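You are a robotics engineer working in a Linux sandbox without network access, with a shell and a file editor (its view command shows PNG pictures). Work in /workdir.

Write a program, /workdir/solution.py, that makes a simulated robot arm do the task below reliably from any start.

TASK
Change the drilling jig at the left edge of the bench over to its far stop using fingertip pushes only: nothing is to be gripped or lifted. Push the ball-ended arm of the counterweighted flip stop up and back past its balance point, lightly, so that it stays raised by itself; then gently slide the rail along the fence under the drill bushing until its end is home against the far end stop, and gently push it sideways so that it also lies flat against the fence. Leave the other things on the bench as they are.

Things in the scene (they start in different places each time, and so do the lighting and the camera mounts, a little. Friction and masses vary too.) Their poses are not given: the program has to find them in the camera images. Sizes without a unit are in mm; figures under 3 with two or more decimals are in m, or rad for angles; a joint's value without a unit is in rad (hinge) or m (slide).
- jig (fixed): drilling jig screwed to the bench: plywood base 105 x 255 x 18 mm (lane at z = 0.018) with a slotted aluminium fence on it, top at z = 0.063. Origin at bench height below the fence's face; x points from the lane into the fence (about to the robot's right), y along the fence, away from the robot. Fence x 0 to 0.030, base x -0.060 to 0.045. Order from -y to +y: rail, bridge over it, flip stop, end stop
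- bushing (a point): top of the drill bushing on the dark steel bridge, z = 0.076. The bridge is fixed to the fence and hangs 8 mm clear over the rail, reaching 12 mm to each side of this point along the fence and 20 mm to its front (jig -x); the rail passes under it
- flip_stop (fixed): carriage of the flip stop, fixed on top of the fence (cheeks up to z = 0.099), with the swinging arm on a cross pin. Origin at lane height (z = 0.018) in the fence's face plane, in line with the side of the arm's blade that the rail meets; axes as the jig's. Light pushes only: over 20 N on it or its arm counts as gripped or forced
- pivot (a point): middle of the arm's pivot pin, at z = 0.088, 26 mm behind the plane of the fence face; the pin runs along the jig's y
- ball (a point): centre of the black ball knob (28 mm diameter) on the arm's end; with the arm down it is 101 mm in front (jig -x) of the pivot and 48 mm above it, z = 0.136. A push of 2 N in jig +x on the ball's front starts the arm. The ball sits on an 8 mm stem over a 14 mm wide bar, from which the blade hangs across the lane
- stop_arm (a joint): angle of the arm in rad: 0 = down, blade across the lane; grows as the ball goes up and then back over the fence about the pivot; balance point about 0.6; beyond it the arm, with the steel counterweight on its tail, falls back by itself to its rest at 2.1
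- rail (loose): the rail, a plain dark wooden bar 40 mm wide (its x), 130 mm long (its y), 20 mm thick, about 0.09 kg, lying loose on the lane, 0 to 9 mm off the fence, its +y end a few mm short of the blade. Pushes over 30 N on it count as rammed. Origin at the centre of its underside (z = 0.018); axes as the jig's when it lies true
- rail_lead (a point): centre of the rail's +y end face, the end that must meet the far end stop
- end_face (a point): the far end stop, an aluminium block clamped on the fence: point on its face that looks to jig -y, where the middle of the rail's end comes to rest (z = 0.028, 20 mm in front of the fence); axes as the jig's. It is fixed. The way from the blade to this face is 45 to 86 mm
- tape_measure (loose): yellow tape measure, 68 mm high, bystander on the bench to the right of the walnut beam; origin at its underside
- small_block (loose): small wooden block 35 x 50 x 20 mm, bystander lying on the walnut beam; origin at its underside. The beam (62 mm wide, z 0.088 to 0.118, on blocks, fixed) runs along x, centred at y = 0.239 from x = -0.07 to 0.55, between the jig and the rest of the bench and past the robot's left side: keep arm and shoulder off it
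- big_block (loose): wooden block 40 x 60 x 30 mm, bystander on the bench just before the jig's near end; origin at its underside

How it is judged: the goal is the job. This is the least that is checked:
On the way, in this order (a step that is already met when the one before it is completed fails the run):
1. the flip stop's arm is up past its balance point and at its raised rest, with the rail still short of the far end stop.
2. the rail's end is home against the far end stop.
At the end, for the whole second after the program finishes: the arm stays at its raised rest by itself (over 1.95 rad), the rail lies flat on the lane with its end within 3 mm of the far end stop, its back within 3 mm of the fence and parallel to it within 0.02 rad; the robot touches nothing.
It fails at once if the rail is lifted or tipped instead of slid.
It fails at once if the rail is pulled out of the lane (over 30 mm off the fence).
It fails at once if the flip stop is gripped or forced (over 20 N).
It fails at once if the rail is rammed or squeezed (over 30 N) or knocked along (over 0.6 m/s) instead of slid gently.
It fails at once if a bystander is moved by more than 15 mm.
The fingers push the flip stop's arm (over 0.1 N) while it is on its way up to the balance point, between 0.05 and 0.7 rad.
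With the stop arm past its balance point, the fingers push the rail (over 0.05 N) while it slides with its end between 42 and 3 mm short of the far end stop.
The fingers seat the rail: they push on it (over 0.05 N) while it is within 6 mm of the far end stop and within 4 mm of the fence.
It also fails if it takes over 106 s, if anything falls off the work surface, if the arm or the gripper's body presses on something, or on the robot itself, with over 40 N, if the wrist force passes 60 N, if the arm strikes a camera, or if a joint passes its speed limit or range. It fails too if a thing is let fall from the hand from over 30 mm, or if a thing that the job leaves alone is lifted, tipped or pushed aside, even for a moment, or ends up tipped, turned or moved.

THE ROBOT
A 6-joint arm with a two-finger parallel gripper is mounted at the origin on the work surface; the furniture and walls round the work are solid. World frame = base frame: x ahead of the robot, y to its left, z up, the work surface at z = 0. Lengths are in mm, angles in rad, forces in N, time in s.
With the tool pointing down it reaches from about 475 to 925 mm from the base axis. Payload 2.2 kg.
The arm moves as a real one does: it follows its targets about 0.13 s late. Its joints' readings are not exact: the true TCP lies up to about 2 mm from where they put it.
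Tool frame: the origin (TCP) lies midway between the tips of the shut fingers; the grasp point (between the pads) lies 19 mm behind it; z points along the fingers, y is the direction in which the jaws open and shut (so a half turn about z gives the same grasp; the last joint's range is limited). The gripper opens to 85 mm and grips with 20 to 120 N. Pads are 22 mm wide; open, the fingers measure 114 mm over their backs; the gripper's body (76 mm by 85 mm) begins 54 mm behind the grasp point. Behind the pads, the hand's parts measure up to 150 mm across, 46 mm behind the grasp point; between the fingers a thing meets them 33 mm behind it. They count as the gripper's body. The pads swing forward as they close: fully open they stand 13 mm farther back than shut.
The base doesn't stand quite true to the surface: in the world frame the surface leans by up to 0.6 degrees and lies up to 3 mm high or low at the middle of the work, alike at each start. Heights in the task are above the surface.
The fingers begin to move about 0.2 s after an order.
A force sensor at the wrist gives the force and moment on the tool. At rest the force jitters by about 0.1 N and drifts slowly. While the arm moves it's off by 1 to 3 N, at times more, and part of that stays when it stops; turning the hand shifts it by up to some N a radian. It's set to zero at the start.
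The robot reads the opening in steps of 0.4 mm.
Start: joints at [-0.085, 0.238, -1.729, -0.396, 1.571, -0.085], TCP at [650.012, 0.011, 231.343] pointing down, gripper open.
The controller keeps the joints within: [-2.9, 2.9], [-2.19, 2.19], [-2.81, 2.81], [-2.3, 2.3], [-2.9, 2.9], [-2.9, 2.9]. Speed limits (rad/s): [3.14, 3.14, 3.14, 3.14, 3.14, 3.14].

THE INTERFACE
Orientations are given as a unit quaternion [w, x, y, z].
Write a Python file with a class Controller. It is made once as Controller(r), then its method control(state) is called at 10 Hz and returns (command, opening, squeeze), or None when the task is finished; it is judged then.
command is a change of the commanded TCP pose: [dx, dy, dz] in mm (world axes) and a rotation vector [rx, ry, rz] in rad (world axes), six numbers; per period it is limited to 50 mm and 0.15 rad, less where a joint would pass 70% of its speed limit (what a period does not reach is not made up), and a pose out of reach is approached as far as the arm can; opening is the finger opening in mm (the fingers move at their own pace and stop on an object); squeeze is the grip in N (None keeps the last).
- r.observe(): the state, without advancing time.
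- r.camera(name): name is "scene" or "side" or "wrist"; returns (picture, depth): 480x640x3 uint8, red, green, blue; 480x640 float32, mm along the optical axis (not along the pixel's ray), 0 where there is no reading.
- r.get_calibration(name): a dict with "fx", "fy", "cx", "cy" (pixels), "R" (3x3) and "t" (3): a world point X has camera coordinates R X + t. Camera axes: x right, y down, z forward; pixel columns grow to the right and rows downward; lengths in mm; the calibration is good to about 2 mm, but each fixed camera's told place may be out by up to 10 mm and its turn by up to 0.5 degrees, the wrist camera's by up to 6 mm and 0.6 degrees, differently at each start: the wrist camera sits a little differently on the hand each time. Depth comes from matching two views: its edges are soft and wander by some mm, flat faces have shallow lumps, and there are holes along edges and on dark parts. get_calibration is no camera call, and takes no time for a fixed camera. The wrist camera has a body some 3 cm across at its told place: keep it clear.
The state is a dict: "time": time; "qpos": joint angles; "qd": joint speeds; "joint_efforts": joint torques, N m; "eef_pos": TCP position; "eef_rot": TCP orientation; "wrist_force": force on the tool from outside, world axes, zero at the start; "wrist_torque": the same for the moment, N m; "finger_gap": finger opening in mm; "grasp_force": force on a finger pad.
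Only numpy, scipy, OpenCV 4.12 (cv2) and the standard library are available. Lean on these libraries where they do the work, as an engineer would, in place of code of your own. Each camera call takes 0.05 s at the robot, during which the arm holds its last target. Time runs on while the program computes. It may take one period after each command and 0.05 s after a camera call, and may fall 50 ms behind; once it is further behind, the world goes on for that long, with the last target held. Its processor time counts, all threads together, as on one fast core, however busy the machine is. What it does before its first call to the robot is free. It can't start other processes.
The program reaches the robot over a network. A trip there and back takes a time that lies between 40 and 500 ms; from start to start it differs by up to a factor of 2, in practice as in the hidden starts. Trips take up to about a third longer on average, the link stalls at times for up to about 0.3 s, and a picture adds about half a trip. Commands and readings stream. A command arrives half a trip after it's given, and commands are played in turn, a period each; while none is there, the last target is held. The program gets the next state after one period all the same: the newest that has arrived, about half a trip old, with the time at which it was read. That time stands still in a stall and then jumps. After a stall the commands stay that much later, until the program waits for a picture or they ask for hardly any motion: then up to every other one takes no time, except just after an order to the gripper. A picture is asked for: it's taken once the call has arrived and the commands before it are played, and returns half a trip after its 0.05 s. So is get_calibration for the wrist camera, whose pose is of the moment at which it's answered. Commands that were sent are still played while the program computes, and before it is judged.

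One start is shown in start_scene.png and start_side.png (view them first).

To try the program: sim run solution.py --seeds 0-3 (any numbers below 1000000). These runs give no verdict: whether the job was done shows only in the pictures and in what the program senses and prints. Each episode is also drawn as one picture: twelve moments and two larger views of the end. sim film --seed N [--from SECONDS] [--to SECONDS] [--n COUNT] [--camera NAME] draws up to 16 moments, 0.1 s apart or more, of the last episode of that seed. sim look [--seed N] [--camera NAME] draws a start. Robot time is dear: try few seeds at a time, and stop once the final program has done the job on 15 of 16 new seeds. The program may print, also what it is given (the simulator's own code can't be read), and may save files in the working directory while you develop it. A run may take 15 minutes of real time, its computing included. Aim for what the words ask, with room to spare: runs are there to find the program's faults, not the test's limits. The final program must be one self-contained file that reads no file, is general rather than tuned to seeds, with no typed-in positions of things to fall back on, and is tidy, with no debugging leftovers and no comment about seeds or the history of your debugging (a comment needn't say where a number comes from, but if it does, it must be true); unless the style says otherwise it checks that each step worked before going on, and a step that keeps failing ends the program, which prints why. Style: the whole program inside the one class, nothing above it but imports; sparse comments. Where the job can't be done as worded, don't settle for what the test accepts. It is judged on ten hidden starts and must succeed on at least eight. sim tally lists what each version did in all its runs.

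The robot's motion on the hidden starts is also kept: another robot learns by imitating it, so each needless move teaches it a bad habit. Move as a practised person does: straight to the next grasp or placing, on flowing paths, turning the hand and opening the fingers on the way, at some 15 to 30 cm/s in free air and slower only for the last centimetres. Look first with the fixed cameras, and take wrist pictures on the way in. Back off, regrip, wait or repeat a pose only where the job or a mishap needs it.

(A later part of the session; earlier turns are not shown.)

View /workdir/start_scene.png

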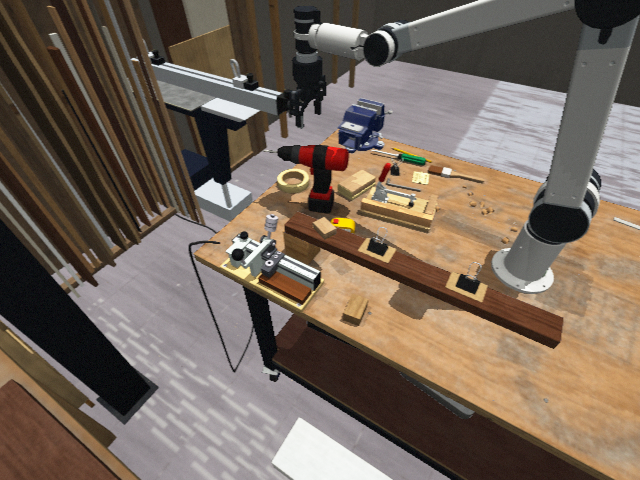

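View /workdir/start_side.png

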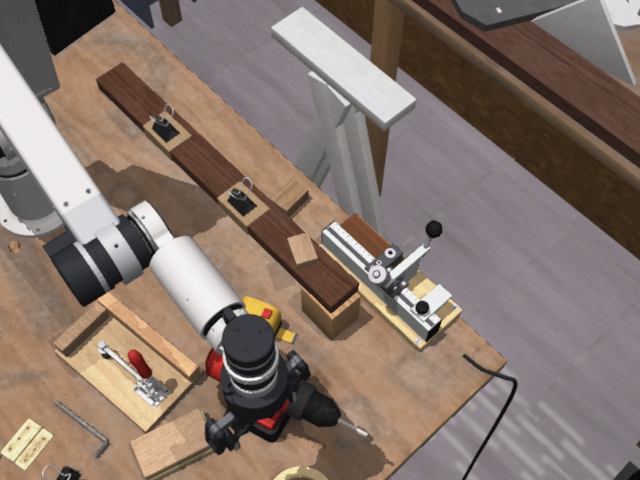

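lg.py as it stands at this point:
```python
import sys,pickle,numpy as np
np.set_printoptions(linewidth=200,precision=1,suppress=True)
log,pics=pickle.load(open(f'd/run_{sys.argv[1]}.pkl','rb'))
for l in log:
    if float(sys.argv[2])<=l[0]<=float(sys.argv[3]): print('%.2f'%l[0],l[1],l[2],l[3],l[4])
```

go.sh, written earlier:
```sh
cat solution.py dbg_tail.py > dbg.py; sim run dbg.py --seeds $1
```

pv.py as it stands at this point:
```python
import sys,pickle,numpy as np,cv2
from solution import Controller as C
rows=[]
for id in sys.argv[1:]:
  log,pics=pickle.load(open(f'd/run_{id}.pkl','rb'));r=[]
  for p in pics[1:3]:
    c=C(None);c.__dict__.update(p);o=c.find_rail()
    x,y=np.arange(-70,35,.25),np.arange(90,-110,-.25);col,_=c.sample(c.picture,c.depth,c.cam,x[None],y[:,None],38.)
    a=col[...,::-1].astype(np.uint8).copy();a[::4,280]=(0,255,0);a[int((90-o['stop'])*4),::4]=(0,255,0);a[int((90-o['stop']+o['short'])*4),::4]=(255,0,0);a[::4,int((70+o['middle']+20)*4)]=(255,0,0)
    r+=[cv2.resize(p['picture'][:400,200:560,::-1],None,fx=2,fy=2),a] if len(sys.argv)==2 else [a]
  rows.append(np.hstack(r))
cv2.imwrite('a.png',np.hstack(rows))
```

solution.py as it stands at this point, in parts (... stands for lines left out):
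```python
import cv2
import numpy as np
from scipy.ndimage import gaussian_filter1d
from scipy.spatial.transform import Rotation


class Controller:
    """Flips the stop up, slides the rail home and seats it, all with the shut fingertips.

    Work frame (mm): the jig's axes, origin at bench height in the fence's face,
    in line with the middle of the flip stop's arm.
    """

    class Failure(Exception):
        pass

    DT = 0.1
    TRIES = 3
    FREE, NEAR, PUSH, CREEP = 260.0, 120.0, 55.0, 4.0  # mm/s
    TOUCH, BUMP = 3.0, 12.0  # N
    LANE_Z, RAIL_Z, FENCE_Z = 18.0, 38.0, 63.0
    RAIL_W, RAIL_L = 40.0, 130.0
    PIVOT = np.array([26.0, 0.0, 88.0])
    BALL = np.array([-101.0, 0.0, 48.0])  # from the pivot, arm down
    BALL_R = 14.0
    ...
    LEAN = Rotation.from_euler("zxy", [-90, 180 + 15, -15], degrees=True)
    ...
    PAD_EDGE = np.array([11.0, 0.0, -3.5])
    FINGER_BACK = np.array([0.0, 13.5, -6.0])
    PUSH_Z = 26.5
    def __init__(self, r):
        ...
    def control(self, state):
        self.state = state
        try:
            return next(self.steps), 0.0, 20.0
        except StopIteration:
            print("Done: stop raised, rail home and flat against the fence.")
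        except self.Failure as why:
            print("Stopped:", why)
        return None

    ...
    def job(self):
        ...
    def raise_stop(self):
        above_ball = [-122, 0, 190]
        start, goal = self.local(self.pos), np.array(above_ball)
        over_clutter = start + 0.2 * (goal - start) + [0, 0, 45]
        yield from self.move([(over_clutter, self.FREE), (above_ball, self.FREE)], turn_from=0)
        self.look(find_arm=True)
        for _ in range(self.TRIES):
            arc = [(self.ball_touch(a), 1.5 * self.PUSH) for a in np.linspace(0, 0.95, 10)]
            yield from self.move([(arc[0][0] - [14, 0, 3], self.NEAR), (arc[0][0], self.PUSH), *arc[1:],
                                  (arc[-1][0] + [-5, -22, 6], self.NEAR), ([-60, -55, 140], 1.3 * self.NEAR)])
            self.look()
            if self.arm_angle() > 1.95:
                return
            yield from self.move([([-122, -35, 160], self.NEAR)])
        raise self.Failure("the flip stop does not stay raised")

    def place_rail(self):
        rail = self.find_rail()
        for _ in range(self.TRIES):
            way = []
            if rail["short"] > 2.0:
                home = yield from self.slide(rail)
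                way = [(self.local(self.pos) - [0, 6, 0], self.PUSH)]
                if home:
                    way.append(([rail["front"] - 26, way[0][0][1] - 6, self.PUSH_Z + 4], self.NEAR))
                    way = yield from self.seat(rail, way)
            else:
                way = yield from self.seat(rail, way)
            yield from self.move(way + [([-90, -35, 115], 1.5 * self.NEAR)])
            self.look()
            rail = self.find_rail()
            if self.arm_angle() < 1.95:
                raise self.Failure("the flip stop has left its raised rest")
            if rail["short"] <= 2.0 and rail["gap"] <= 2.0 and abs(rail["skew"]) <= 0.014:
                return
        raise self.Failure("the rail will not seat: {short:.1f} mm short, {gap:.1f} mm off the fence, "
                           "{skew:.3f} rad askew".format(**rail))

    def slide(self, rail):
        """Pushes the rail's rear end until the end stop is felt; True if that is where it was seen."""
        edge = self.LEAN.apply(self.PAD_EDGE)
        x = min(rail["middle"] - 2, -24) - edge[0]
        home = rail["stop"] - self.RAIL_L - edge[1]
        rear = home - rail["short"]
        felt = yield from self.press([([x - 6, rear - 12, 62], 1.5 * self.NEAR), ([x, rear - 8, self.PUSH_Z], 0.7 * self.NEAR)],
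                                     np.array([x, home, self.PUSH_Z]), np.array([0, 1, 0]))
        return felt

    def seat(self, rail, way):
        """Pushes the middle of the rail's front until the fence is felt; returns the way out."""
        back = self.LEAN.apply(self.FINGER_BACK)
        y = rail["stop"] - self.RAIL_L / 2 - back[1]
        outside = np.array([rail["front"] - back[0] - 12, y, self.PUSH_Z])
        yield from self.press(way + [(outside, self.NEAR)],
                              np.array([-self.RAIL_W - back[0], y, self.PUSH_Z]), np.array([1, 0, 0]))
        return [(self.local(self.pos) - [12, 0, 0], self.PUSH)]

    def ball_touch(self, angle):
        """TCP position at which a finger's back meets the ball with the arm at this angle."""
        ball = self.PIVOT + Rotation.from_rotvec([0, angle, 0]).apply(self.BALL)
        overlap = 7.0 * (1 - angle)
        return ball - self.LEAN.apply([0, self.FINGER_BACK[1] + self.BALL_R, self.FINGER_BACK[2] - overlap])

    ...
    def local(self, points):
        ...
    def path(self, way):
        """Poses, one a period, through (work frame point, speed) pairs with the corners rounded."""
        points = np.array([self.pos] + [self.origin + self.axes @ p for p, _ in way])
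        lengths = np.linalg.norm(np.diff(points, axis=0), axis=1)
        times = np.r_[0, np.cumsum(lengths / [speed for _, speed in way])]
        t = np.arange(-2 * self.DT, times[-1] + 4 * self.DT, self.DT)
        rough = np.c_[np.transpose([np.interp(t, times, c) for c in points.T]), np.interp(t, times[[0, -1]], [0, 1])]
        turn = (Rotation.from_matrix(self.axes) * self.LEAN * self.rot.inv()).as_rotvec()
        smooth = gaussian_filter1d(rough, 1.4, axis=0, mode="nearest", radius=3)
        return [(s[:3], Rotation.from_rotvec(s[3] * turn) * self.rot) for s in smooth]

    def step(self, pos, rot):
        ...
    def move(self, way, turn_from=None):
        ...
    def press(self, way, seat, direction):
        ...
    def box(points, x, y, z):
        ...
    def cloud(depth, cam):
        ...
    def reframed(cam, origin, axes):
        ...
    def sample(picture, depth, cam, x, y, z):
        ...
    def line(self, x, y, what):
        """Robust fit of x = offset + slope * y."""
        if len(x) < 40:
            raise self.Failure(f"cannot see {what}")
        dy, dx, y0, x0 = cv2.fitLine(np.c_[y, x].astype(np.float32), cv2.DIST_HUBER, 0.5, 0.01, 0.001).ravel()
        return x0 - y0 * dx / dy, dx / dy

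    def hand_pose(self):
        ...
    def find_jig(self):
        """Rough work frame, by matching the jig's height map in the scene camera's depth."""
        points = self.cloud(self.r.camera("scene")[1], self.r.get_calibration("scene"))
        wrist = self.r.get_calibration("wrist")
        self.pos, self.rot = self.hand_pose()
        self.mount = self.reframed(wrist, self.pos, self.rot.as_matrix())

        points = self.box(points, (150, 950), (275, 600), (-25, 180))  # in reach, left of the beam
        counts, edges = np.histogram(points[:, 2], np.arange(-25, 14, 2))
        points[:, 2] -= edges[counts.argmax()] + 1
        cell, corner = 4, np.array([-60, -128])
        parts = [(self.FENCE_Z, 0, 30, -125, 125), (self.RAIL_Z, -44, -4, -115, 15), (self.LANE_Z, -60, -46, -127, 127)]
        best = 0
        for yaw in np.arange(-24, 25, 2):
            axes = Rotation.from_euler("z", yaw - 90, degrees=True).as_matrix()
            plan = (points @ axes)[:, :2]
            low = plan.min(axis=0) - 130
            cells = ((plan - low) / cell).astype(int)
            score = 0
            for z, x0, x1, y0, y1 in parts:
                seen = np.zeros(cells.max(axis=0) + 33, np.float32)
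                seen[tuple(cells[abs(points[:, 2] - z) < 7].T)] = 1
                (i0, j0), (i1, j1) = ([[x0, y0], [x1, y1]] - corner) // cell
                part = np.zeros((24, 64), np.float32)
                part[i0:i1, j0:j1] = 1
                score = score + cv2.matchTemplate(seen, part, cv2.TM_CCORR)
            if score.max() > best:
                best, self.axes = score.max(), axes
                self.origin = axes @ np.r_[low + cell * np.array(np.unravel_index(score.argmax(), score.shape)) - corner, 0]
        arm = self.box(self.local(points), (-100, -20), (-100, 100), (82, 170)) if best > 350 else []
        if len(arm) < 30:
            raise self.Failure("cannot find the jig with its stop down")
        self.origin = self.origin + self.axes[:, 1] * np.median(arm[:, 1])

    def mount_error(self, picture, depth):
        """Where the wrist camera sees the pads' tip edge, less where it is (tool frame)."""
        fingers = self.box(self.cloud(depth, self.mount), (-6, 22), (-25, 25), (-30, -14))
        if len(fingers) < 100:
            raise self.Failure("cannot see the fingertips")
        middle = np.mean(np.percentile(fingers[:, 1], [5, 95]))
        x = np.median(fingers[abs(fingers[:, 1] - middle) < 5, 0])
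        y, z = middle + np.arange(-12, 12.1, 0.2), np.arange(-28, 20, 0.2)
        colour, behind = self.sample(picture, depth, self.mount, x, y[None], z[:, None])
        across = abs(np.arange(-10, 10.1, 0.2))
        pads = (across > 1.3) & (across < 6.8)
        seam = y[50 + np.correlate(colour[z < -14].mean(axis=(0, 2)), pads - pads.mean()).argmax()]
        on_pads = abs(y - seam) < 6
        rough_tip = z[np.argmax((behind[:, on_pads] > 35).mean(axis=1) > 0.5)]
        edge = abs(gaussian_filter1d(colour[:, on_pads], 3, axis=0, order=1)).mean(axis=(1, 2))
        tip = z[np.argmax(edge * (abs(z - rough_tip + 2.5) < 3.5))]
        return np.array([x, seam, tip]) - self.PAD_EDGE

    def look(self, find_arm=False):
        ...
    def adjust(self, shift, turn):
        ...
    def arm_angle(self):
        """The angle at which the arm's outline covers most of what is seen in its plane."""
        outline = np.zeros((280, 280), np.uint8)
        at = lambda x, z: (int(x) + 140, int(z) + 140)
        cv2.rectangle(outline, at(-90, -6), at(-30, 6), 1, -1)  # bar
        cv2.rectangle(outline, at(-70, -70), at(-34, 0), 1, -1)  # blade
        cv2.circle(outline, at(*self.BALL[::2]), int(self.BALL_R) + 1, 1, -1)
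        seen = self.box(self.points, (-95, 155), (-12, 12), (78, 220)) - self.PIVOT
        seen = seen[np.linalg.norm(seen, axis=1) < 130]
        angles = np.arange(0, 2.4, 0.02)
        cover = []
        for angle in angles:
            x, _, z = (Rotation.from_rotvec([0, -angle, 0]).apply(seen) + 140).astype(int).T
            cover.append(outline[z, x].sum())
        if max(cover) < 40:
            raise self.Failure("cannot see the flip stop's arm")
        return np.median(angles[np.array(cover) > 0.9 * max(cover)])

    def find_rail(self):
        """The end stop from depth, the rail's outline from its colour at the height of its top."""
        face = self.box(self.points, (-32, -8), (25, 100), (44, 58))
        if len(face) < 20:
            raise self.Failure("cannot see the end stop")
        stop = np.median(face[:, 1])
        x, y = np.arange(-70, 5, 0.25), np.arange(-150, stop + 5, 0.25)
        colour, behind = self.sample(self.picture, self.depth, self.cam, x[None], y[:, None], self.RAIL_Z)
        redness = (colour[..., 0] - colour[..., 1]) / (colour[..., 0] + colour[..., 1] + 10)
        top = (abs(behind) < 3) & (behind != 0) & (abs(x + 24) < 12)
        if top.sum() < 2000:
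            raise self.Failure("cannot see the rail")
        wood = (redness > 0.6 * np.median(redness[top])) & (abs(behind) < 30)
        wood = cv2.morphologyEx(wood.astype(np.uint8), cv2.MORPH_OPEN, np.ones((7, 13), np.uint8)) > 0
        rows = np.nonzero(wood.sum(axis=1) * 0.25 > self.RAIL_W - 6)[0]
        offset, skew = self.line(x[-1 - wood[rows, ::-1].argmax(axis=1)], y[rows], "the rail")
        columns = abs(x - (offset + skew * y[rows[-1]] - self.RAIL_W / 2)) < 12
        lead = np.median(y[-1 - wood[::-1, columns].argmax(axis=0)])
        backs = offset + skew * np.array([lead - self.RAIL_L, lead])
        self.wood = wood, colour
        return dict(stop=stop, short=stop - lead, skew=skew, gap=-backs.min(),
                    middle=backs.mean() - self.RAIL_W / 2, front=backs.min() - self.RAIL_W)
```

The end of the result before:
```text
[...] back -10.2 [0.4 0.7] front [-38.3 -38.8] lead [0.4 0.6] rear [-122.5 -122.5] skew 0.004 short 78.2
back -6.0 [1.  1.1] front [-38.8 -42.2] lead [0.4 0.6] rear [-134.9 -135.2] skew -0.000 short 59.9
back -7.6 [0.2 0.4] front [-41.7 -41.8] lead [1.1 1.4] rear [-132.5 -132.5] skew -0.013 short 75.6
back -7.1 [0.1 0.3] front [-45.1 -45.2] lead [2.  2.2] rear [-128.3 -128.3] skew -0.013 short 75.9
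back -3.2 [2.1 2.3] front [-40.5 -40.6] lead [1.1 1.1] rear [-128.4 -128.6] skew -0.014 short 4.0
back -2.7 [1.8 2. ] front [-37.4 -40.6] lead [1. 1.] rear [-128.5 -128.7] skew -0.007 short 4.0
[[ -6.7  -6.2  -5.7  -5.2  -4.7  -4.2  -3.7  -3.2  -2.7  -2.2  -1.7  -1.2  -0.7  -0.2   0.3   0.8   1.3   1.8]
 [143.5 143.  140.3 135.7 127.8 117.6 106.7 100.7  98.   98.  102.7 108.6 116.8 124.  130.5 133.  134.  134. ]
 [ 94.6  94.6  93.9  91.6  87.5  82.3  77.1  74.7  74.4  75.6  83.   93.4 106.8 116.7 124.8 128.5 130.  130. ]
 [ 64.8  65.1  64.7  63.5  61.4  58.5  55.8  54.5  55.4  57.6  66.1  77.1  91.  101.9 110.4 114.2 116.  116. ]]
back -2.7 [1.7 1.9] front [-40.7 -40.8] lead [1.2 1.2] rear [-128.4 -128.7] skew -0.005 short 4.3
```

```bash
cd /workdir; cat > solution.py <<'E'
import cv2
import numpy as np
from scipy.ndimage import gaussian_filter1d
from scipy.spatial.transform import Rotation


class Controller:
    """Flips the stop up, slides the rail home and seats it, all with the shut fingertips.

    Work frame (mm): the jig's axes, origin at bench height in the fence's face,
    in line with the middle of the flip stop's arm.
    """

    class Failure(Exception):
        pass

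    DT = 0.1
    TRIES = 3
    FREE, NEAR, FLICK, PUSH, CREEP = 260.0, 160.0, 80.0, 55.0, 2.5  # mm/s
    TOUCH, BUMP = 1.3, 6.0  # N

    LANE_Z, RAIL_Z, FENCE_Z = 18.0, 38.0, 63.0
    RAIL_W, RAIL_L = 40.0, 130.0
    PIVOT = np.array([26.0, 0.0, 88.0])
    BALL = np.array([-101.0, 0.0, 48.0])  # from the pivot, arm down
    BALL_R = 14.0
    RAISED = 1.95

    # The hand leans back from the bridge and out from the fence; leaning
    # out also keeps the wrist joint high over the beam.
    LEAN = Rotation.from_euler("zxy", [-90, 180 + 15, -15], degrees=True)
    # Tool frame: the pads' front tip edge, the same as the camera sees it, and a finger's back.
    PAD_EDGE = np.array([11.0, 0.0, 0.0])
    PAD_EDGE_SEEN = np.array([11.0, 0.0, -3.5])
    FINGER_BACK = np.array([0.0, 13.0, -6.0])
    PUSH_Z = 26.0

    def __init__(self, r):
        self.r = r
        # The commanded pose, beginning at the robot's start.
        self.pos = np.array([650.012, 0.011, 231.343])
        self.rot = Rotation.from_rotvec([np.pi, 0, 0])
        self.steps = self.job()

    def control(self, state):
        self.state = state
        try:
            return next(self.steps), 0.0, 20.0
        except StopIteration:
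            print("Done: stop raised, rail home and flat against the fence.")
        except self.Failure as why:
            print("Stopped:", why)
        return None

    # ---- the job ----

    def job(self):
        self.retry(self.find_jig)
        start, before_ball = self.local(self.pos), np.array([-122, 0, 185])
        over_clutter = start + 0.2 * (before_ball - start) + [0, 0, 45]
        yield from self.move([(over_clutter, self.FREE), (before_ball, self.FREE)])
        self.retry(self.find_arm)
        rail = yield from self.raise_stop()
        yield from self.place_rail(rail)

    def raise_stop(self):
        for attempt in range(self.TRIES):
            arc = [self.ball_touch(angle) for angle in np.linspace(0, 0.95, 10)]
            way = [([-122, -35, 160], self.NEAR)] if attempt else []
            way += [(arc[0] - [16, 0, 0], self.NEAR), (arc[0], self.PUSH)]
            way += [(point, self.FLICK) for point in arc[1:]]
            way += [(arc[-1] + [-4, -22, 8], self.NEAR), ([-60, -55, 140], self.NEAR)]
            yield from self.move(way)
            angle, rail = self.retry(self.survey)
            if angle > self.RAISED:
                return rail
        raise self.Failure("the flip stop does not stay raised")

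    def place_rail(self, rail):
        for _ in range(self.TRIES):
            way, home = [], rail["short"] <= 2.0
            if not home:
                home, way = yield from self.slide(rail)
            if home:
                way = yield from self.seat(rail, way)
            yield from self.move(way + [([-90, -25, 115], self.NEAR)])
            angle, rail = self.retry(self.survey)
            if angle <= self.RAISED:
                raise self.Failure("the flip stop has left its raised rest")
            if rail["short"] <= 2.0 and rail["gap"] <= 2.2 and abs(rail["skew"]) <= 0.014:
                return
        raise self.Failure("the rail will not seat: {short:.1f} mm short, {gap:.1f} mm off the fence, "
                           "{skew:.3f} rad askew".format(**rail))

    def slide(self, rail):
        """Pushes the rail's rear end; returns whether the end stop was felt, and the way out."""
        edge = self.LEAN.apply(self.PAD_EDGE)
        home = np.array([min(rail["middle"] - 1, -24) - edge[0], rail["stop"] - self.RAIL_L - edge[1], self.PUSH_Z])
        behind = home - [0, rail["short"] + 9, 0]
        felt = yield from self.press([(behind + [-4, -3, 34], self.NEAR), (behind, self.FLICK)], home, [0, 1, 0])
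        clear = self.local(self.pos) - [0, 5, 0]
        return felt, [(clear, self.PUSH), ([rail["front"] - 28, clear[1], self.PUSH_Z + 4], self.NEAR)]

    def seat(self, rail, way):
        """Pushes the middle of the rail's front until the fence is felt; returns the way out."""
        back = self.LEAN.apply(self.FINGER_BACK)
        flat = np.array([-self.RAIL_W - back[0], rail["stop"] - self.RAIL_L / 2 - back[1], self.PUSH_Z])
        before = flat - [rail["gap"] + 12, 0, 0]
        # The finger's drag along the fence keeps the rail's end on the stop.
        yield from self.press(way + [(before, self.NEAR)], flat, [1, 0, 0], drag=[0, 0.7, 0])
        return [(self.local(self.pos) - [8, 0, 0], self.PUSH)]

    def ball_touch(self, angle):
        """TCP position at which a finger's back meets the ball with the arm at this angle."""
        ball = self.PIVOT + Rotation.from_rotvec([0, angle, 0]).apply(self.BALL)
        # The finger rises faster than the ball rolls on it, so that friction helps to lift.
        overlap = 21.0 * (1 - angle)
        return ball - self.LEAN.apply(self.FINGER_BACK + [0, self.BALL_R, -overlap])

    def retry(self, look):
        for _ in range(self.TRIES - 1):
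            try:
                return look()
            except self.Failure as why:
                print("Looking again:", why)
        return look()

    # ---- motion ----

    def local(self, points):
        return (points - self.origin) @ self.axes

    def path(self, way):
        """Poses, one a period, through (work frame point, speed) pairs with the corners rounded."""
        points = np.array([self.pos] + [self.origin + self.axes @ point for point, _ in way])
        lengths = np.linalg.norm(np.diff(points, axis=0), axis=1)
        times = np.r_[0, np.cumsum(lengths / [speed for _, speed in way])]
        t = np.arange(-2 * self.DT, times[-1] + 4 * self.DT, self.DT)
        rough = np.transpose([np.interp(t, times, column) for column in (*points.T, times / times[-1])])
        smooth = gaussian_filter1d(rough, 1.4, axis=0, mode="nearest", radius=3)
        turn = (Rotation.from_matrix(self.axes) * self.LEAN * self.rot.inv()).as_rotvec()
        return [(row[:3], Rotation.from_rotvec(row[3] * turn) * self.rot) for row in smooth]

    def step(self, pos, rot):
        command = np.r_[pos - self.pos, (rot * self.rot.inv()).as_rotvec()]
        self.pos, self.rot = pos, rot
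        return command

    def move(self, way):
        for pose in self.path(way):
            yield self.step(*pose)

    def press(self, way, goal, direction, drag=(0, 0, 0)):
        """Follows the way, pushes up to the goal, creeps on until something resists and eases off.

        True if the resistance came at the goal.
        """
        direction = np.array(direction)
        near = goal - 3.5 * direction
        creep = direction + drag
        way = way + [(near, self.PUSH), (near + 13 * creep, self.CREEP * np.linalg.norm(creep))]
        felt, past, forces, last = False, -np.inf, [], self.state["time"]
        for pose in self.path(way):
            yield self.step(*pose)
            elapsed, last = self.state["time"] - last, self.state["time"]
            if elapsed <= 0:
                continue
            before, past = past, (self.local(self.state["eef_pos"]) - goal) @ direction
            forces.append(-self.state["wrist_force"] @ self.axes @ direction)
            if len(forces) < 10:
                continue
            rise = forces[-1] - np.median(forces[-16:-3])
            # The force is only quiet enough for a light touch while the hand creeps.
            creeping = past > -6 and abs(past - before) < 2 * self.CREEP * elapsed
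            if rise > (self.TOUCH if creeping else self.BUMP):
                felt = past > -6
                break
        for _ in range(2):
            yield self.step(self.pos - 2.5 * self.axes @ direction, self.rot)
        return felt

    # ---- seeing ----

    @staticmethod
    def box(points, x, y, z):
        low, high = np.transpose([x, y, z])
        return points[((points > low) & (points < high)).all(axis=1)]

    @staticmethod
    def cloud(depth, cam):
        v, u = np.nonzero(depth)
        d = depth[v, u]
        return (np.c_[(u - cam["cx"]) / cam["fx"] * d, (v - cam["cy"]) / cam["fy"] * d, d] - cam["t"]) @ cam["R"]

    @staticmethod
    def reframed(cam, origin, axes):
        return dict(cam, R=cam["R"] @ axes, t=cam["t"] + cam["R"] @ origin)

    def sample(self, cam, x, y, z):
        """The wrist picture's colour at a grid of points, and how far behind them the seen surface lies."""
        p = np.stack(np.broadcast_arrays(x, y, z), -1) @ cam["R"].T + cam["t"]
        uv = (p[..., :2] / p[..., 2:] * [cam["fx"], cam["fy"]] + [cam["cx"], cam["cy"]]).astype(np.float32)
        colour = cv2.remap(self.picture.astype(np.float32), uv, None, cv2.INTER_LINEAR)
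        seen = cv2.remap(self.depth, uv, None, cv2.INTER_NEAREST)
        return colour, np.where(seen > 0, seen - p[..., 2], np.nan)

    def need(self, found, least, what):
        if found < least:
            raise self.Failure(f"cannot see {what}")

    def line(self, x, y, what):
        """Robust fit of x = offset + slope * y."""
        self.need(len(x), 40, what)
        dy, dx, y0, x0 = cv2.fitLine(np.c_[y, x].astype(np.float32), cv2.DIST_HUBER, 0.5, 0.01, 0.001).ravel()
        return x0 - y0 * dx / dy, dx / dy

    def hand_pose(self):
        state = self.r.observe()
        return state["eef_pos"], Rotation.from_quat(np.roll(state["eef_rot"], -1)).as_matrix()

    def adjust(self, shift, turn=(0, 0, 0)):
        self.origin = self.origin + self.axes @ shift
        self.axes = self.axes @ Rotation.from_rotvec(turn).as_matrix()

    def find_jig(self):
        """Rough work frame, by matching the jig's height map in the scene camera's depth."""
        self.mount = self.reframed(self.r.get_calibration("wrist"), *self.hand_pose())
        points = self.cloud(self.r.camera("scene")[1], self.r.get_calibration("scene"))
        points = self.box(points, (150, 950), (275, 600), (-25, 180))  # in reach, left of the beam
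        self.need(len(points), 1000, "the bench")
        counts, edges = np.histogram(points[:, 2], np.arange(-25, 14, 2))
        points[:, 2] -= edges[counts.argmax()] + 1
        cell, corner = 4, np.array([-60, -128])
        parts = [(self.FENCE_Z, [[0, -125], [30, 125]]), (self.RAIL_Z, [[-44, -115], [-4, 15]]),
                 (self.LANE_Z, [[-60, -127], [-46, 127]])]
        best = 0
        for yaw in np.arange(-24, 25, 2):
            axes = Rotation.from_euler("z", yaw - 90, degrees=True).as_matrix()
            plan = (points @ axes)[:, :2]
            low = plan.min(axis=0) - 130
            cells = ((plan - low) / cell).astype(int)
            score = 0
            for z, extent in parts:
                seen = np.zeros(cells.max(axis=0) + 33, np.float32)
                seen[tuple(cells[abs(points[:, 2] - z) < 7].T)] = 1
                (i0, j0), (i1, j1) = (extent - corner) // cell
                part = np.zeros((24, 64), np.float32)
                part[i0:i1, j0:j1] = 1
                score = score + cv2.matchTemplate(seen, part, cv2.TM_CCORR)
            if score.max() > best:
                peak = np.array(np.unravel_index(score.argmax(), score.shape))
                best, self.axes, self.origin = score.max(), axes, axes @ np.r_[low + cell * peak - corner, 0]
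        self.need(best, 350, "the jig")
        arm = self.box(self.local(points), (-100, -20), (-100, 100), (82, 170))
        self.need(len(arm), 30, "the flip stop's arm")
        self.adjust([0, np.median(arm[:, 1]), 0])

    def mount_error(self):
        """Where the wrist camera sees the pads' tip edge, less where it should (tool frame)."""
        fingers = self.box(self.cloud(self.depth, self.mount), (-6, 22), (-25, 25), (-30, -14))
        self.need(len(fingers), 100, "the fingertips")
        middle = np.mean(np.percentile(fingers[:, 1], [5, 95]))
        x = np.median(fingers[abs(fingers[:, 1] - middle) < 5, 0])
        y, z = middle + np.linspace(-12, 12, 121), np.arange(-28, 20, 0.2)
        colour, behind = self.sample(self.mount, x, y[None], z[:, None])
        across = abs(np.linspace(-10, 10, 101))
        pads = (across > 1.3) & (across < 6.8)  # two grey bands beside a dark seam
        seam = y[50 + np.correlate(colour[z < -14].mean(axis=(0, 2)), pads - pads.mean()).argmax()]
        on_pads = abs(y - seam) < 6
        rough_tip = z[np.argmax((behind[:, on_pads] > 35).mean(axis=1) > 0.5)]
        contrast = abs(gaussian_filter1d(colour[:, on_pads], 3, axis=0, order=1)).mean(axis=(1, 2))
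        tip = z[np.argmax(contrast * (abs(z - rough_tip + 2.5) < 3.5))]
        return np.array([x, seam, tip]) - self.PAD_EDGE_SEEN

    def look(self):
        """Takes a wrist picture and fits the work frame to the jig's flat tops and the fence's face."""
        self.picture, self.depth = self.r.camera("wrist")
        pos, rot = self.hand_pose()
        cam = self.reframed(self.mount, self.mount_error() - rot.T @ pos, rot.T)
        world = self.cloud(self.depth, cam)
        world = world[np.linalg.norm(world - self.origin, axis=1) < 240]
        levels = [((5, 25), (-150, 100), self.FENCE_Z), ((-55, -8), (-150, 100), self.LANE_Z),
                  ((-38, -12), (-150, 60), self.RAIL_Z), ((-60, 120), (130, 220), 0)]
        for slack in (10, 6, 3, 3):
            points = self.local(world)
            flat = np.vstack([self.box(points, x, y, (z - slack, z + slack)) - [0, 0, z] for x, y, z in levels])
            self.need(len(flat), 1000, "the jig")
            sx, sy, lift = np.linalg.lstsq(np.c_[flat[:, :2], np.ones(len(flat))], flat[:, 2], rcond=None)[0]
            self.adjust([0, 0, lift], [sy, -sx, 0])
            face = self.box(self.local(world), (-2 * slack, 2 * slack), (-140, 40), (45, 56))
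            face = face[(face[:, 1] < -65) | (face[:, 1] > -15)]  # not the bridge
            offset, slope = self.line(face[:, 0], face[:, 1], "the fence")
            self.adjust([offset, 0, 0], [0, 0, -slope])
        self.points = self.local(world)
        self.cam = self.reframed(cam, self.origin, self.axes)

    def find_arm(self):
        self.look()
        bar = self.box(self.points, (-50, 0), (-30, 30), (86, 100))
        self.need(len(bar), 40, "the flip stop's arm")
        self.adjust([0, np.mean(np.percentile(bar[:, 1], [10, 90])), 0])

    def survey(self):
        self.look()
        angle = self.arm_angle()
        if 1.0 < angle <= self.RAISED:
            raise self.Failure("the flip stop is past its balance point but not at its rest")
        return angle, self.find_rail() if angle > self.RAISED else None

    def arm_angle(self):
        """The angle at which the arm's outline covers most of what is seen in its plane."""
        half = 140
        outline = np.zeros((2 * half, 2 * half), np.uint8)
        cv2.rectangle(outline, (half - 90, half - 6), (half - 30, half + 6), 1, -1)  # bar
        cv2.rectangle(outline, (half - 70, half - 70), (half - 34, half), 1, -1)  # blade
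        cv2.circle(outline, (half + self.BALL[::2]).astype(int).tolist(), int(self.BALL_R) + 1, 1, -1)
        seen = self.box(self.points, (-95, 155), (-12, 12), (78, 220)) - self.PIVOT
        seen = seen[np.linalg.norm(seen, axis=1) < half - 10]
        angles = np.arange(0, 2.4, 0.02)
        cover = np.zeros(len(angles))
        for i, turn in enumerate(Rotation.from_euler("y", angles[:, None]).as_matrix()):
            x, _, z = (seen @ turn + half).astype(int).T
            cover[i] = outline[z, x].sum()
        self.need(cover.max(), 40, "the flip stop's arm")
        return np.median(angles[cover > 0.9 * cover.max()])

    @staticmethod
    def far_edges(wood, blue):
        """For each row, the column at which the wood ends: the steepest rise in blue near its last cell."""
        beyond = np.arange(wood.shape[1]) - (wood.shape[1] - 1 - wood[:, ::-1].argmax(axis=1))[:, None]
        rise = gaussian_filter1d(blue, 2, axis=1, order=1)
        return np.where((beyond > -4) & (beyond < 12), rise, -np.inf).argmax(axis=1)

    def find_rail(self):
        """The end stop from depth, the rail's outline from its colour at the height of its top."""
        face = self.box(self.points, (-32, -8), (25, 100), (44, 58))
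        self.need(len(face), 20, "the end stop")
        stop = np.median(face[:, 1])
        cell = 0.25
        x, y = np.arange(-70, 5, cell), np.arange(-150, stop + 5, cell)
        colour, behind = self.sample(self.cam, x[None], y[:, None], self.RAIL_Z)
        red, green, blue = np.moveaxis(colour, -1, 0)
        redness = (red - green) / (red + green + 10)
        top = (abs(behind) < 3) & (abs(x + 24) < 12)
        self.need(top.sum(), 2000, "the rail")
        wood = (redness > 0.6 * np.median(redness[top])) & ~(abs(behind) > 30)
        wood = cv2.morphologyEx(wood.astype(np.uint8), cv2.MORPH_OPEN, np.ones((7, 13), np.uint8)) > 0
        rows = wood.sum(axis=1) * cell > self.RAIL_W - 6
        offset, skew = self.line(x[self.far_edges(wood[rows], blue[rows])], y[rows], "the rail")
        columns = abs(x - (offset + skew * y[rows][-1] - self.RAIL_W / 2)) < 12
        lead = np.median(y[self.far_edges(wood.T[columns], blue.T[columns])])
        backs = offset + skew * np.array([lead - self.RAIL_L, lead])
        return dict(stop=stop, short=stop - lead, skew=skew, gap=-backs.min(),
                    middle=backs.mean() - self.RAIL_W / 2, front=backs.min() - self.RAIL_W)
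E
sed -i 's/c.sample(c.picture,c.depth,c.cam/c.sample(c.cam/' pv.py
cat > off.py <<'E'
import sys,pickle
from solution import Controller as C
for id in sys.argv[1:]:
  for p in pickle.load(open(f'd/run_{id}.pkl','rb'))[1]:
    c=C(None);c.__dict__.update(p);a=c.arm_angle();print(id,round(a,2),a>1 and {k:round(float(v),3) for k,v in c.find_rail().items()})
E
python3 off.py 5727; sh go.sh 1-2
```

```text
5727 2.08 {'stop': 62.229, 'short': 117.229, 'skew': 0.0, 'gap': 7.0, 'middle': -27.0, 'front': -47.0}
5727 2.04 {'stop': 62.888, 'short': 74.388, 'skew': 0.0, 'gap': 6.75, 'middle': -26.75, 'front': -46.75}
5727 2.18 {'stop': 62.796, 'short': 3.046, 'skew': 0.0, 'gap': 1.25, 'middle': -21.25, 'front': -41.25}
5727 2.18 {'stop': 62.841, 'short': 3.091, 'skew': 0.004, 'gap': 1.248, 'middle': -21.011, 'front': -41.248}
5727 2.17 {'stop': 62.877, 'short': 3.377, 'skew': 0.004, 'gap': 1.285, 'middle': -21.035, 'front': -41.285}
seed 1: ran (20.58 s, 0.48 s of it while the program computed)
  peaks (forces smoothed over 0.04 s; joint_speed as a share of its limit): {'wrist_N': 12.06, 'joint_speed': 0.15}
  printed:
    id 5727
    look t=4.0 [550.3 353.9  -3.5] off [ 1.8 -2.   0.1] v -0.03
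    look t=8.1 [549.  351.7  -4.2] off [ 1.  -1.   0.2] v 0.016
     arm 2.04
     rail {'stop': 63.8, 'short': 74.5, 'skew': 0.005, 'gap': 6.8, 'middle': -26.5, 'front': -46.8}
     press True t=13.3 read past -0.7 cmd past -3.6
     press True t=17.0 read past -1.3 cmd past -3.5
    look t=19.1 [548.8 353.9  -3.1] off [-0.6  0.5 -0.3] v -0.029
     arm 2.18
     rail {'stop': 61.3, 'short': 0.7, 'skew': -0.004, 'gap': 1.0, 'middle': -20.8, 'front': -41.0}
    Done: stop raised, rail home and flat against the fence.
seed 2: ran (23.84 s, 0.59 s of it while the program computed)
  peaks (forces smoothed over 0.04 s; joint_speed as a share of its limit): {'wrist_N': 11.73, 'joint_speed': 0.15}
  printed:
    id 5304
    look t=4.8 [534.4 334.1  -4.1] off [ 2.  -2.3  0.1] v 0.026
    look t=9.4 [541.3 336.4  -3.8] off [ 1.2 -1.6  0. ] v 0.012
     arm 2.04
     rail {'stop': 60.8, 'short': 76.5, 'skew': 0.0, 'gap': 4.2, 'middle': -24.2, 'front': -44.2}
     press True t=15.3 read past 0.3 cmd past -2.0
     press True t=19.7 read past -0.0 cmd past -1.6
    look t=22.2 [541.2 335.4  -2.8] off [ 1.1 -1.5 -0.1] v 0.001
     arm 2.18
     rail {'stop': 61.4, 'short': 0.4, 'skew': 0.008, 'gap': 1.2, 'middle': -20.7, 'front': -41.2}
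    Done: stop raised, rail home and flat against the fence.
seed 1 drawn, picture: /workdir/pics/film_17_1.png
seed 2 drawn, picture: /workdir/pics/film_17_2.png
2 run
```

```bash
cd /workdir; python3 lg.py 5304 5.5 8.6; python3 lg.py 5304 13.0 21.5 | awk 'NR>12'; python3 lg.py 5727 12.5 18.3 | awk '{print}' | cut -c1-90 | grep -v "^1[45]"
```

View /workdir/pics/film_17_2.png

```text
5.57 [-108.1    5.9  110. ] [-135.6   -7.9  188.9] [-0.2 -0.6  0.2] go
5.68 [-103.1    6.6  106.2] [-135.7   -7.1  185.1] [0.  0.8 0.5] go
5.74 [-98.3   6.8 106.4] [-134.5   -7.   179.9] [0.5 0.7 1. ] go
5.83 [-93.9   6.7 109.6] [-132.1   -6.3  169.2] [-0.8  0.2  0.6] go
5.88 [-90.    6.5 114.9] [-130.4   -5.6  162.5] [1.8 0.8 0.5] go
6.08 [-86.3   6.2 121.4] [-121.6   -0.8  134.1] [ 0.5 -1.5  0.5] go
6.17 [-82.4   5.8 128.3] [-116.9    1.8  123.4] [-0.1 -0.3  0.5] go
6.26 [-78.2   5.5 135. ] [-110.9    4.8  114.3] [ 1.4 -0.1  0.2] go
6.38 [-73.6   5.1 141.5] [-104.5    6.5  107.8] [-0.7 -0.4 -0.4] go
6.48 [-68.6   4.8 147.8] [-99.2   6.6 104.3] [-0.7  0.2 -0. ] go
6.58 [-63.3   4.4 153.7] [-97.    5.5 107. ] [-1.4  1.9 -0.7] go
6.68 [-57.6   4.  159.2] [-94.8   3.9 112.3] [-1.1  0.3 -1.4] go
6.76 [-51.6   3.7 164.5] [-92.1   3.9 117.6] [-3.2 -0.3  1.1] go
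6.85 [-45.2   3.3 169.3] [-88.2   4.  124.3] [-3.  -1.   1.9] go
6.93 [-38.7   2.9 173.7] [-83.8   4.5 130. ] [-2.3 -0.6  2.3] go
7.03 [-32.1   2.  177.8] [-78.5   5.  135.9] [-2.3 -0.2  0.5] go
7.17 [-26.6  -0.4 181.5] [-70.1   5.2 145. ] [-0.5  0.5  0.1] go
7.28 [-23.7  -5.6 184.1] [-64.4   5.1 150.9] [1.1 0.2 1.5] go
7.38 [-24.5 -13.6 184.4] [-57.8   5.4 157.3] [-0.2 -0.8  0.1] go
7.48 [-28.9 -22.8 180.6] [-51.3   6.1 162.6] [0.2 0.4 0.4] go
7.57 [-35.7 -31.7 172.9] [-46.1   6.3 165.9] [0.4 0.8 0.7] go
7.67 [-43.3 -39.5 163. ] [-41.8   4.5 170.4] [-0.3  0.5  0.4] go
7.76 [-50.4 -46.2 153.3] [-36.7   3.3 174.5] [-0.1 -1.3 -0.4] go
7.88 [-55.7 -51.1 145.9] [-29.8   1.9 178.9] [ 0.9 -0.3  0.5] go
7.97 [-58.7 -53.8 141.9] [-26.   -1.4 181.9] [ 0.7 -0.1  0.6] go
8.03 [-59.8 -54.8 140.3] [-24.1  -4.1 183.4] [0.6 0.2 0.9] go
8.12 [-60. -55. 140.] [-23.8 -10.3 184.2] [0.3 0.8 1.8] go
8.22 [-60. -55. 140.] [-27.5 -20.2 180.8] [ 0.8 -0.4  1.3] go
8.38 [-56.7 -55.8 139.4] [-35.4 -34.5 170.9] [0.  0.1 0.7] press1
14.18 [-24.5 -78.8  26. ] [-24.5 -80.9  26. ] [-0.  -0.4  0.4] press1
14.30 [-24.5 -78.6  26. ] [-24.5 -80.6  26. ] [-0.2 -0.1  0.4] press1
14.41 [-24.5 -78.3  26. ] [-24.5 -80.3  26. ] [ 0.1 -0.1  0.5] press1
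14.52 [-24.5 -78.1  26. ] [-24.5 -80.1  26. ] [ 0.  -0.4  0.2] press1
14.60 [-24.5 -77.8  26. ] [-24.5 -79.9  26. ] [-0.1 -0.3  0.5] press1
14.69 [-24.5 -77.6  26. ] [-24.5 -79.6  26. ] [-0.1 -0.4  0.6] press1
14.78 [-24.5 -77.3  26. ] [-24.6 -79.6  26. ] [ 0.1 -1.1  1.2] press1
14.92 [-24.5 -77.1  26. ] [-24.9 -79.5  26. ] [ 0.2 -1.3  0.8] press1
15.02 [-24.5 -76.8  26. ] [-25.2 -79.5  26. ] [ 0.3 -1.2  0.8] press1
15.10 [-24.5 -79.3  26. ] [-25.3 -79.5  26. ] [ 0.2 -2.   1.5] press1
15.20 [-24.5 -81.8  26. ] [-25.6 -79.5  26. ] [ 0.  -1.1  0.9] press1
15.32 [-24.6 -82.   26. ] [-26.  -79.6  26. ] [ 0.4 -1.5  1.2] press0
15.43 [-25.2 -82.5  26.1] [-26.1 -79.4  25.9] [-0.1 -4.2  2.8] press0
15.45 [-27.6 -83.6  26.3] [-26.  -79.4  25.9] [ 0.1 -4.8  3.4] press0
15.53 [-33.7 -85.   26.8] [-26.  -79.3  25.9] [ 0.1 -7.1  4.6] press0
15.72 [-43.6 -85.5  27.6] [-26.1 -79.2  25.8] [ 1.1 -9.8  6.9] press0
15.82 [-55.  -83.6  28.4] [-26.1 -79.2  25.8] [ 0.9 -9.8  7. ] press0
15.86 [-64.  -77.6  28.9] [-26.1 -79.2  25.8] [ 1.1 -9.9  6.9] press0
15.97 [-68.7 -67.   28.9] [-25.8 -79.6  25.6] [-0.2 -0.2  0.6] press0
16.12 [-69.8 -53.   28.4] [-23.6 -79.7  25. ] [-0.  -0.3 -0. ] press0
16.22 [-69.2 -37.8  27.7] [-22.7 -79.5  25.1] [ 0.2 -1.3 -0.1] press0
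16.30 [-67.8 -23.7  27. ] [-24.4 -81.6  24.8] [-0.2  0.4  0.5] press0
16.38 [-65.5 -12.8  26.5] [-29.2 -83.7  25.8] [ 1.4 -0.1  0.7] press0
16.48 [-62.3  -6.2  26.2] [-38.7 -84.2  28.5] [ 1.  -0.2 -0.5] press0
16.62 [-58.8  -3.4  26. ] [-55.  -82.6  29.7] [-0.2 -0.9 -0.5] press0
16.73 [-56.2  -2.6  26. ] [-67.3 -79.1  30. ] [-0.8 -3.5 -0.3] press0
16.79 [-54.7  -2.4  26. ] [-70.9 -72.6  30.1] [ 0.6 -0.7  0.1] press0
16.79 [-54.   -2.2  26. ] [-70.9 -72.6  30.1] [ 0.6 -0.7  0.1] press0
17.02 [-53.7  -2.   26. ] [-72.  -40.6  28.3] [-0.3  1.4  0.7] press0
17.11 [-53.4  -1.9  26. ] [-68.9 -26.4  27.4] [-1.5 -0.  -0.1] press0
17.21 [-53.2  -1.7  26. ] [-62.8 -12.3  26.7] [-0.2 -0.5 -0.6] press0
17.31 [-52.9  -1.5  26. ] [-59.5  -6.1  25.7] [-0.4  0.2  0.6] press0
17.42 [-52.7  -1.3  26. ] [-57.2  -2.7  25.9] [-0.4 -0.2  0. ] press0
17.52 [-52.4  -1.2  26. ] [-56.5  -1.   26.8] [-0.3 -0.   0.6] press0
17.61 [-52.2  -1.   26. ] [-55.4  -1.2  26. ] [-0.   0.4  1. ] press0
17.73 [-51.9  -0.8  26. ] [-54.3  -1.9  25. ] [ 0.  -0.2  0.2] press0
17.82 [-51.7  -0.6  26. ] [-53.8  -2.1  24.6] [-0.2  0.3  0.3] press0
17.91 [-51.4  -0.5  26. ] [-53.5  -2.2  24.7] [-0.  -0.4  0.4] press0
18.01 [-51.2  -0.3  26. ] [-53.2  -1.9  25.1] [-0.  -0.4  0.3] press0
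18.12 [-50.9  -0.1  26. ] [-53.   -1.7  25.6] [-0.2  0.2  0.2] press0
18.20 [-50.7   0.1  26. ] [-52.8  -1.5  25.7] [-0.1 -0.2  0.3] press0
18.30 [-50.4   0.2  26. ] [-52.5  -1.3  25.9] [-0.4 -0.2  0.5] press0
18.38 [-50.2   0.4  26. ] [-52.3  -1.1  25.9] [0.  0.1 0.3] press0
18.48 [-49.9   0.6  26. ] [-52.   -0.9  26. ] [-0.4 -0.2  0.1] press0
18.60 [-49.7   0.8  26. ] [-51.7  -0.7  26. ] [-0.3 -0.2 -0.1] press0
18.73 [-49.4   0.9  26. ] [-51.4  -0.4  26. ] [-0.5 -0.1  0.4] press0
18.81 [-49.2   1.1  26. ] [-51.4  -0.4  26. ] [-0.5 -0.5  0.3] press0
18.93 [-48.9   1.3  26. ] [-51.4  -0.5  26. ] [-0.5 -0.4 -0. ] press0
18.97 [-48.7   1.5  26. ] [-51.4  -0.5  26. ] [-0.9 -0.3  0.1] press0
18.97 [-48.4   1.6  26. ] [-51.4  -0.5  26. ] [-0.9 -0.3  0.1] press0
19.12 [-48.2   1.8  26. ] [-51.4  -0.5  26. ] [-0.7 -0.2  0.2] press0
19.31 [-47.9   2.   26. ] [-51.3  -0.5  26. ] [-0.9 -0.1  0. ] press0
19.43 [-47.7   2.2  26. ] [-51.3  -0.6  26. ] [-0.9  0.  -0.2] press0
19.51 [-50.2   2.2  26. ] [-51.2  -0.5  26. ] [-1.8 -0.5 -0.2] press0
19.59 [-52.7   2.2  26. ] [-51.1  -0.4  26. ] [-3.  -2.4  0.1] press0
19.68 [-52.8   2.2  26. ] [-51.1  -0.3  26. ] [-4.3 -3.3  0.4] go
19.79 [-53.6   2.1  26.2] [-51.   -0.3  26. ] [-5.5 -4.1  0.7] go
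19.91 [-55.5   1.7  27.5] [-51.   -0.3  26. ] [-5.6 -4.4  0.4] go
20.02 [-58.8   0.6  31.2] [-51.   -0.3  26. ] [-6.3 -4.7  0.8] go
20.07 [-63.2  -1.7  38.7] [-51.   -0.3  26. ] [-6.4 -4.7  0.5] go
20.17 [-68.1  -5.1  49.9] [-51.   -0.3  26. ] [-6.3 -5.1  0.6] go
20.23 [-72.9  -9.2  63.3] [-51.   -0.3  26. ] [-6.8 -5.   0.5] go
20.42 [-77.7 -13.6  77.6] [-51.3   1.3  27.3] [-0.9 -1.1 -0. ] go
20.44 [-82.1 -17.7  91.1] [-51.4   1.7  27.5] [-0.7 -0.4  0.5] go
20.54 [-85.8 -21.1 102.3] [-51.4   2.8  27.5] [-0.2 -0.  -0.3] go
20.73 [-88.3 -23.4 109.8] [-51.3   4.9  28.1] [0.2 0.8 0. ] go
20.82 [-89.5 -24.5 113.5] [-55.1   2.   29.7] [ 0.2 -1.4 -0.1] go
20.93 [-89.9 -24.9 114.8] [-61.   -1.3  37.8] [ 0.3 -0.3  0.8] go
20.93 [-90. -25. 115.] [-61.   -1.3  37.8] [ 0.3 -0.3  0.8] go
21.02 [-91.3 -24.7 113.8] [-68.4  -4.9  48.9] [-1.8  0.2  1.6] go
12.51 [-26.8 -76.8  26. ] [-26.8 -78.1  26. ] [-0.6 -0.9  1.5] press1
12.62 [-26.8 -76.5  26. ] [-26.8 -77.9  26. ] [-0.4 -1.7  2.1] press1
12.67 [-26.8 -76.3  26. ] [-26.9 -77.9  26. ] [-0.2 -1.9  2.4] press1
12.81 [-26.8 -76.   26. ] [-27.4 -77.9  26. ] [-0.4 -1.8  2. ] press1
12.93 [-26.8 -75.8  26. ] [-27.8 -77.8  26. ] [-0.1 -1.5  2.2] press1
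13.02 [-26.8 -75.5  26. ] [-28.1 -77.8  26. ] [ 0.1 -1.8  1.9] press1
13.11 [-26.8 -78.   26. ] [-28.3 -77.7  25.9] [-0.4 -2.3  2.7] press1
13.19 [-26.8 -80.5  26. ] [-28.4 -77.7  25.9] [ 0.7 -3.2  3. ] press1
13.32 [-26.8 -80.6  26. ] [-28.4 -77.6  25.8] [-0.1 -7.1  5.7] press0
13.38 [-27.4 -81.2  26.1] [-28.4 -77.5  25.8] [-0.1 -8.4  6.6] press0
13.53 [-29.9 -82.3  26.3] [-28.5 -77.5  25.8] [ 0.7 -9.8  7.7] press0
13.62 [-35.9 -83.7  26.8] [-28.5 -77.5  25.8] [ 0.7 -9.7  7.7] press0
13.71 [-45.9 -84.2  27.6] [-28.  -78.1  25.4] [-0.7 -0.2  0.4] press0
13.77 [-57.3 -82.3  28.4] [-27.  -78.8  24.6] [-0.5  0.1  0.4] press0
13.92 [-66.5 -76.4  28.9] [-24.3 -78.6  24.8] [-0.7 -0.5  0.8] press0
16.02 [-51.3   2.6  26. ] [-52.7   1.2  25.1] [-1.2 -0.3  0.2] press0
16.09 [-51.1   2.7  26. ] [-52.7   1.2  25.3] [-0.8 -0.8 -0.1] press0
16.22 [-50.8   2.9  26. ] [-52.7   1.4  25.6] [-1.1 -0.7  0.1] press0
16.31 [-50.6   3.1  26. ] [-52.8   1.5  25.8] [-1.  -0.4  0.5] press0
16.38 [-50.3   3.3  26. ] [-52.7   1.6  25.9] [-1.1 -0.4  0.3] press0
16.52 [-50.1   3.4  26. ] [-52.8   1.7  26. ] [-0.9 -0.6  0.1] press0
16.61 [-49.8   3.6  26. ] [-52.7   1.7  26. ] [-1.  -0.5  0.3] press0
16.72 [-49.6   3.8  26. ] [-52.8   1.8  26.1] [-1.3 -0.6  0.4] press0
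16.81 [-52.1   3.8  26. ] [-52.6   2.   26.1] [-2.9 -1.6  0.3] press0
16.92 [-54.6   3.8  26. ] [-52.5   2.   26. ] [-3.9 -2.9  0.8] press0
17.02 [-54.7   3.8  26. ] [-52.4   2.1  26. ] [-5.4 -4.   0.9] go
17.09 [-55.5   3.7  26.2] [-52.4   2.1  26. ] [-5.5 -4.6  1. ] go
17.21 [-57.3   3.3  27.5] [-52.4   2.1  26. ] [-6.1 -5.   1.3] go
17.31 [-60.6   2.1  31.2] [-52.4   2.1  26. ] [-6.  -4.8  1.1] go
17.42 [-64.9  -0.3  38.7] [-52.6   2.4  26.2] [-2.2 -2.4 -0.6] go
17.52 [-69.4  -3.9  49.9] [-52.8   4.1  27.6] [-0.9  0.2  0.5] go
17.62 [-74.   -8.3  63.4] [-52.6   5.1  27.8] [-1.1 -0.7  0.5] go
17.72 [-78.5 -12.9  77.6] [-52.7   5.6  27.9] [-1.1 -0.   0.4] go
17.80 [-82.6 -17.3  91.1] [-53.4   5.2  27.7] [-0.   0.4 -0.1] go
17.91 [-86.1 -20.9 102.3] [-59.    1.6  31.9] [-0.9  0.4 -0.4] go
18.02 [-88.4 -23.3 109.8] [-66.   -2.3  43.9] [-1.   0.4 -0.1] go
18.11 [-89.5 -24.5 113.5] [-70.8  -5.7  54.9] [-1.3  0.9  0.4] go
18.21 [-89.9 -24.9 114.8] [-75.8 -10.1  68.9] [-1.4  0.4  0.5] go
```

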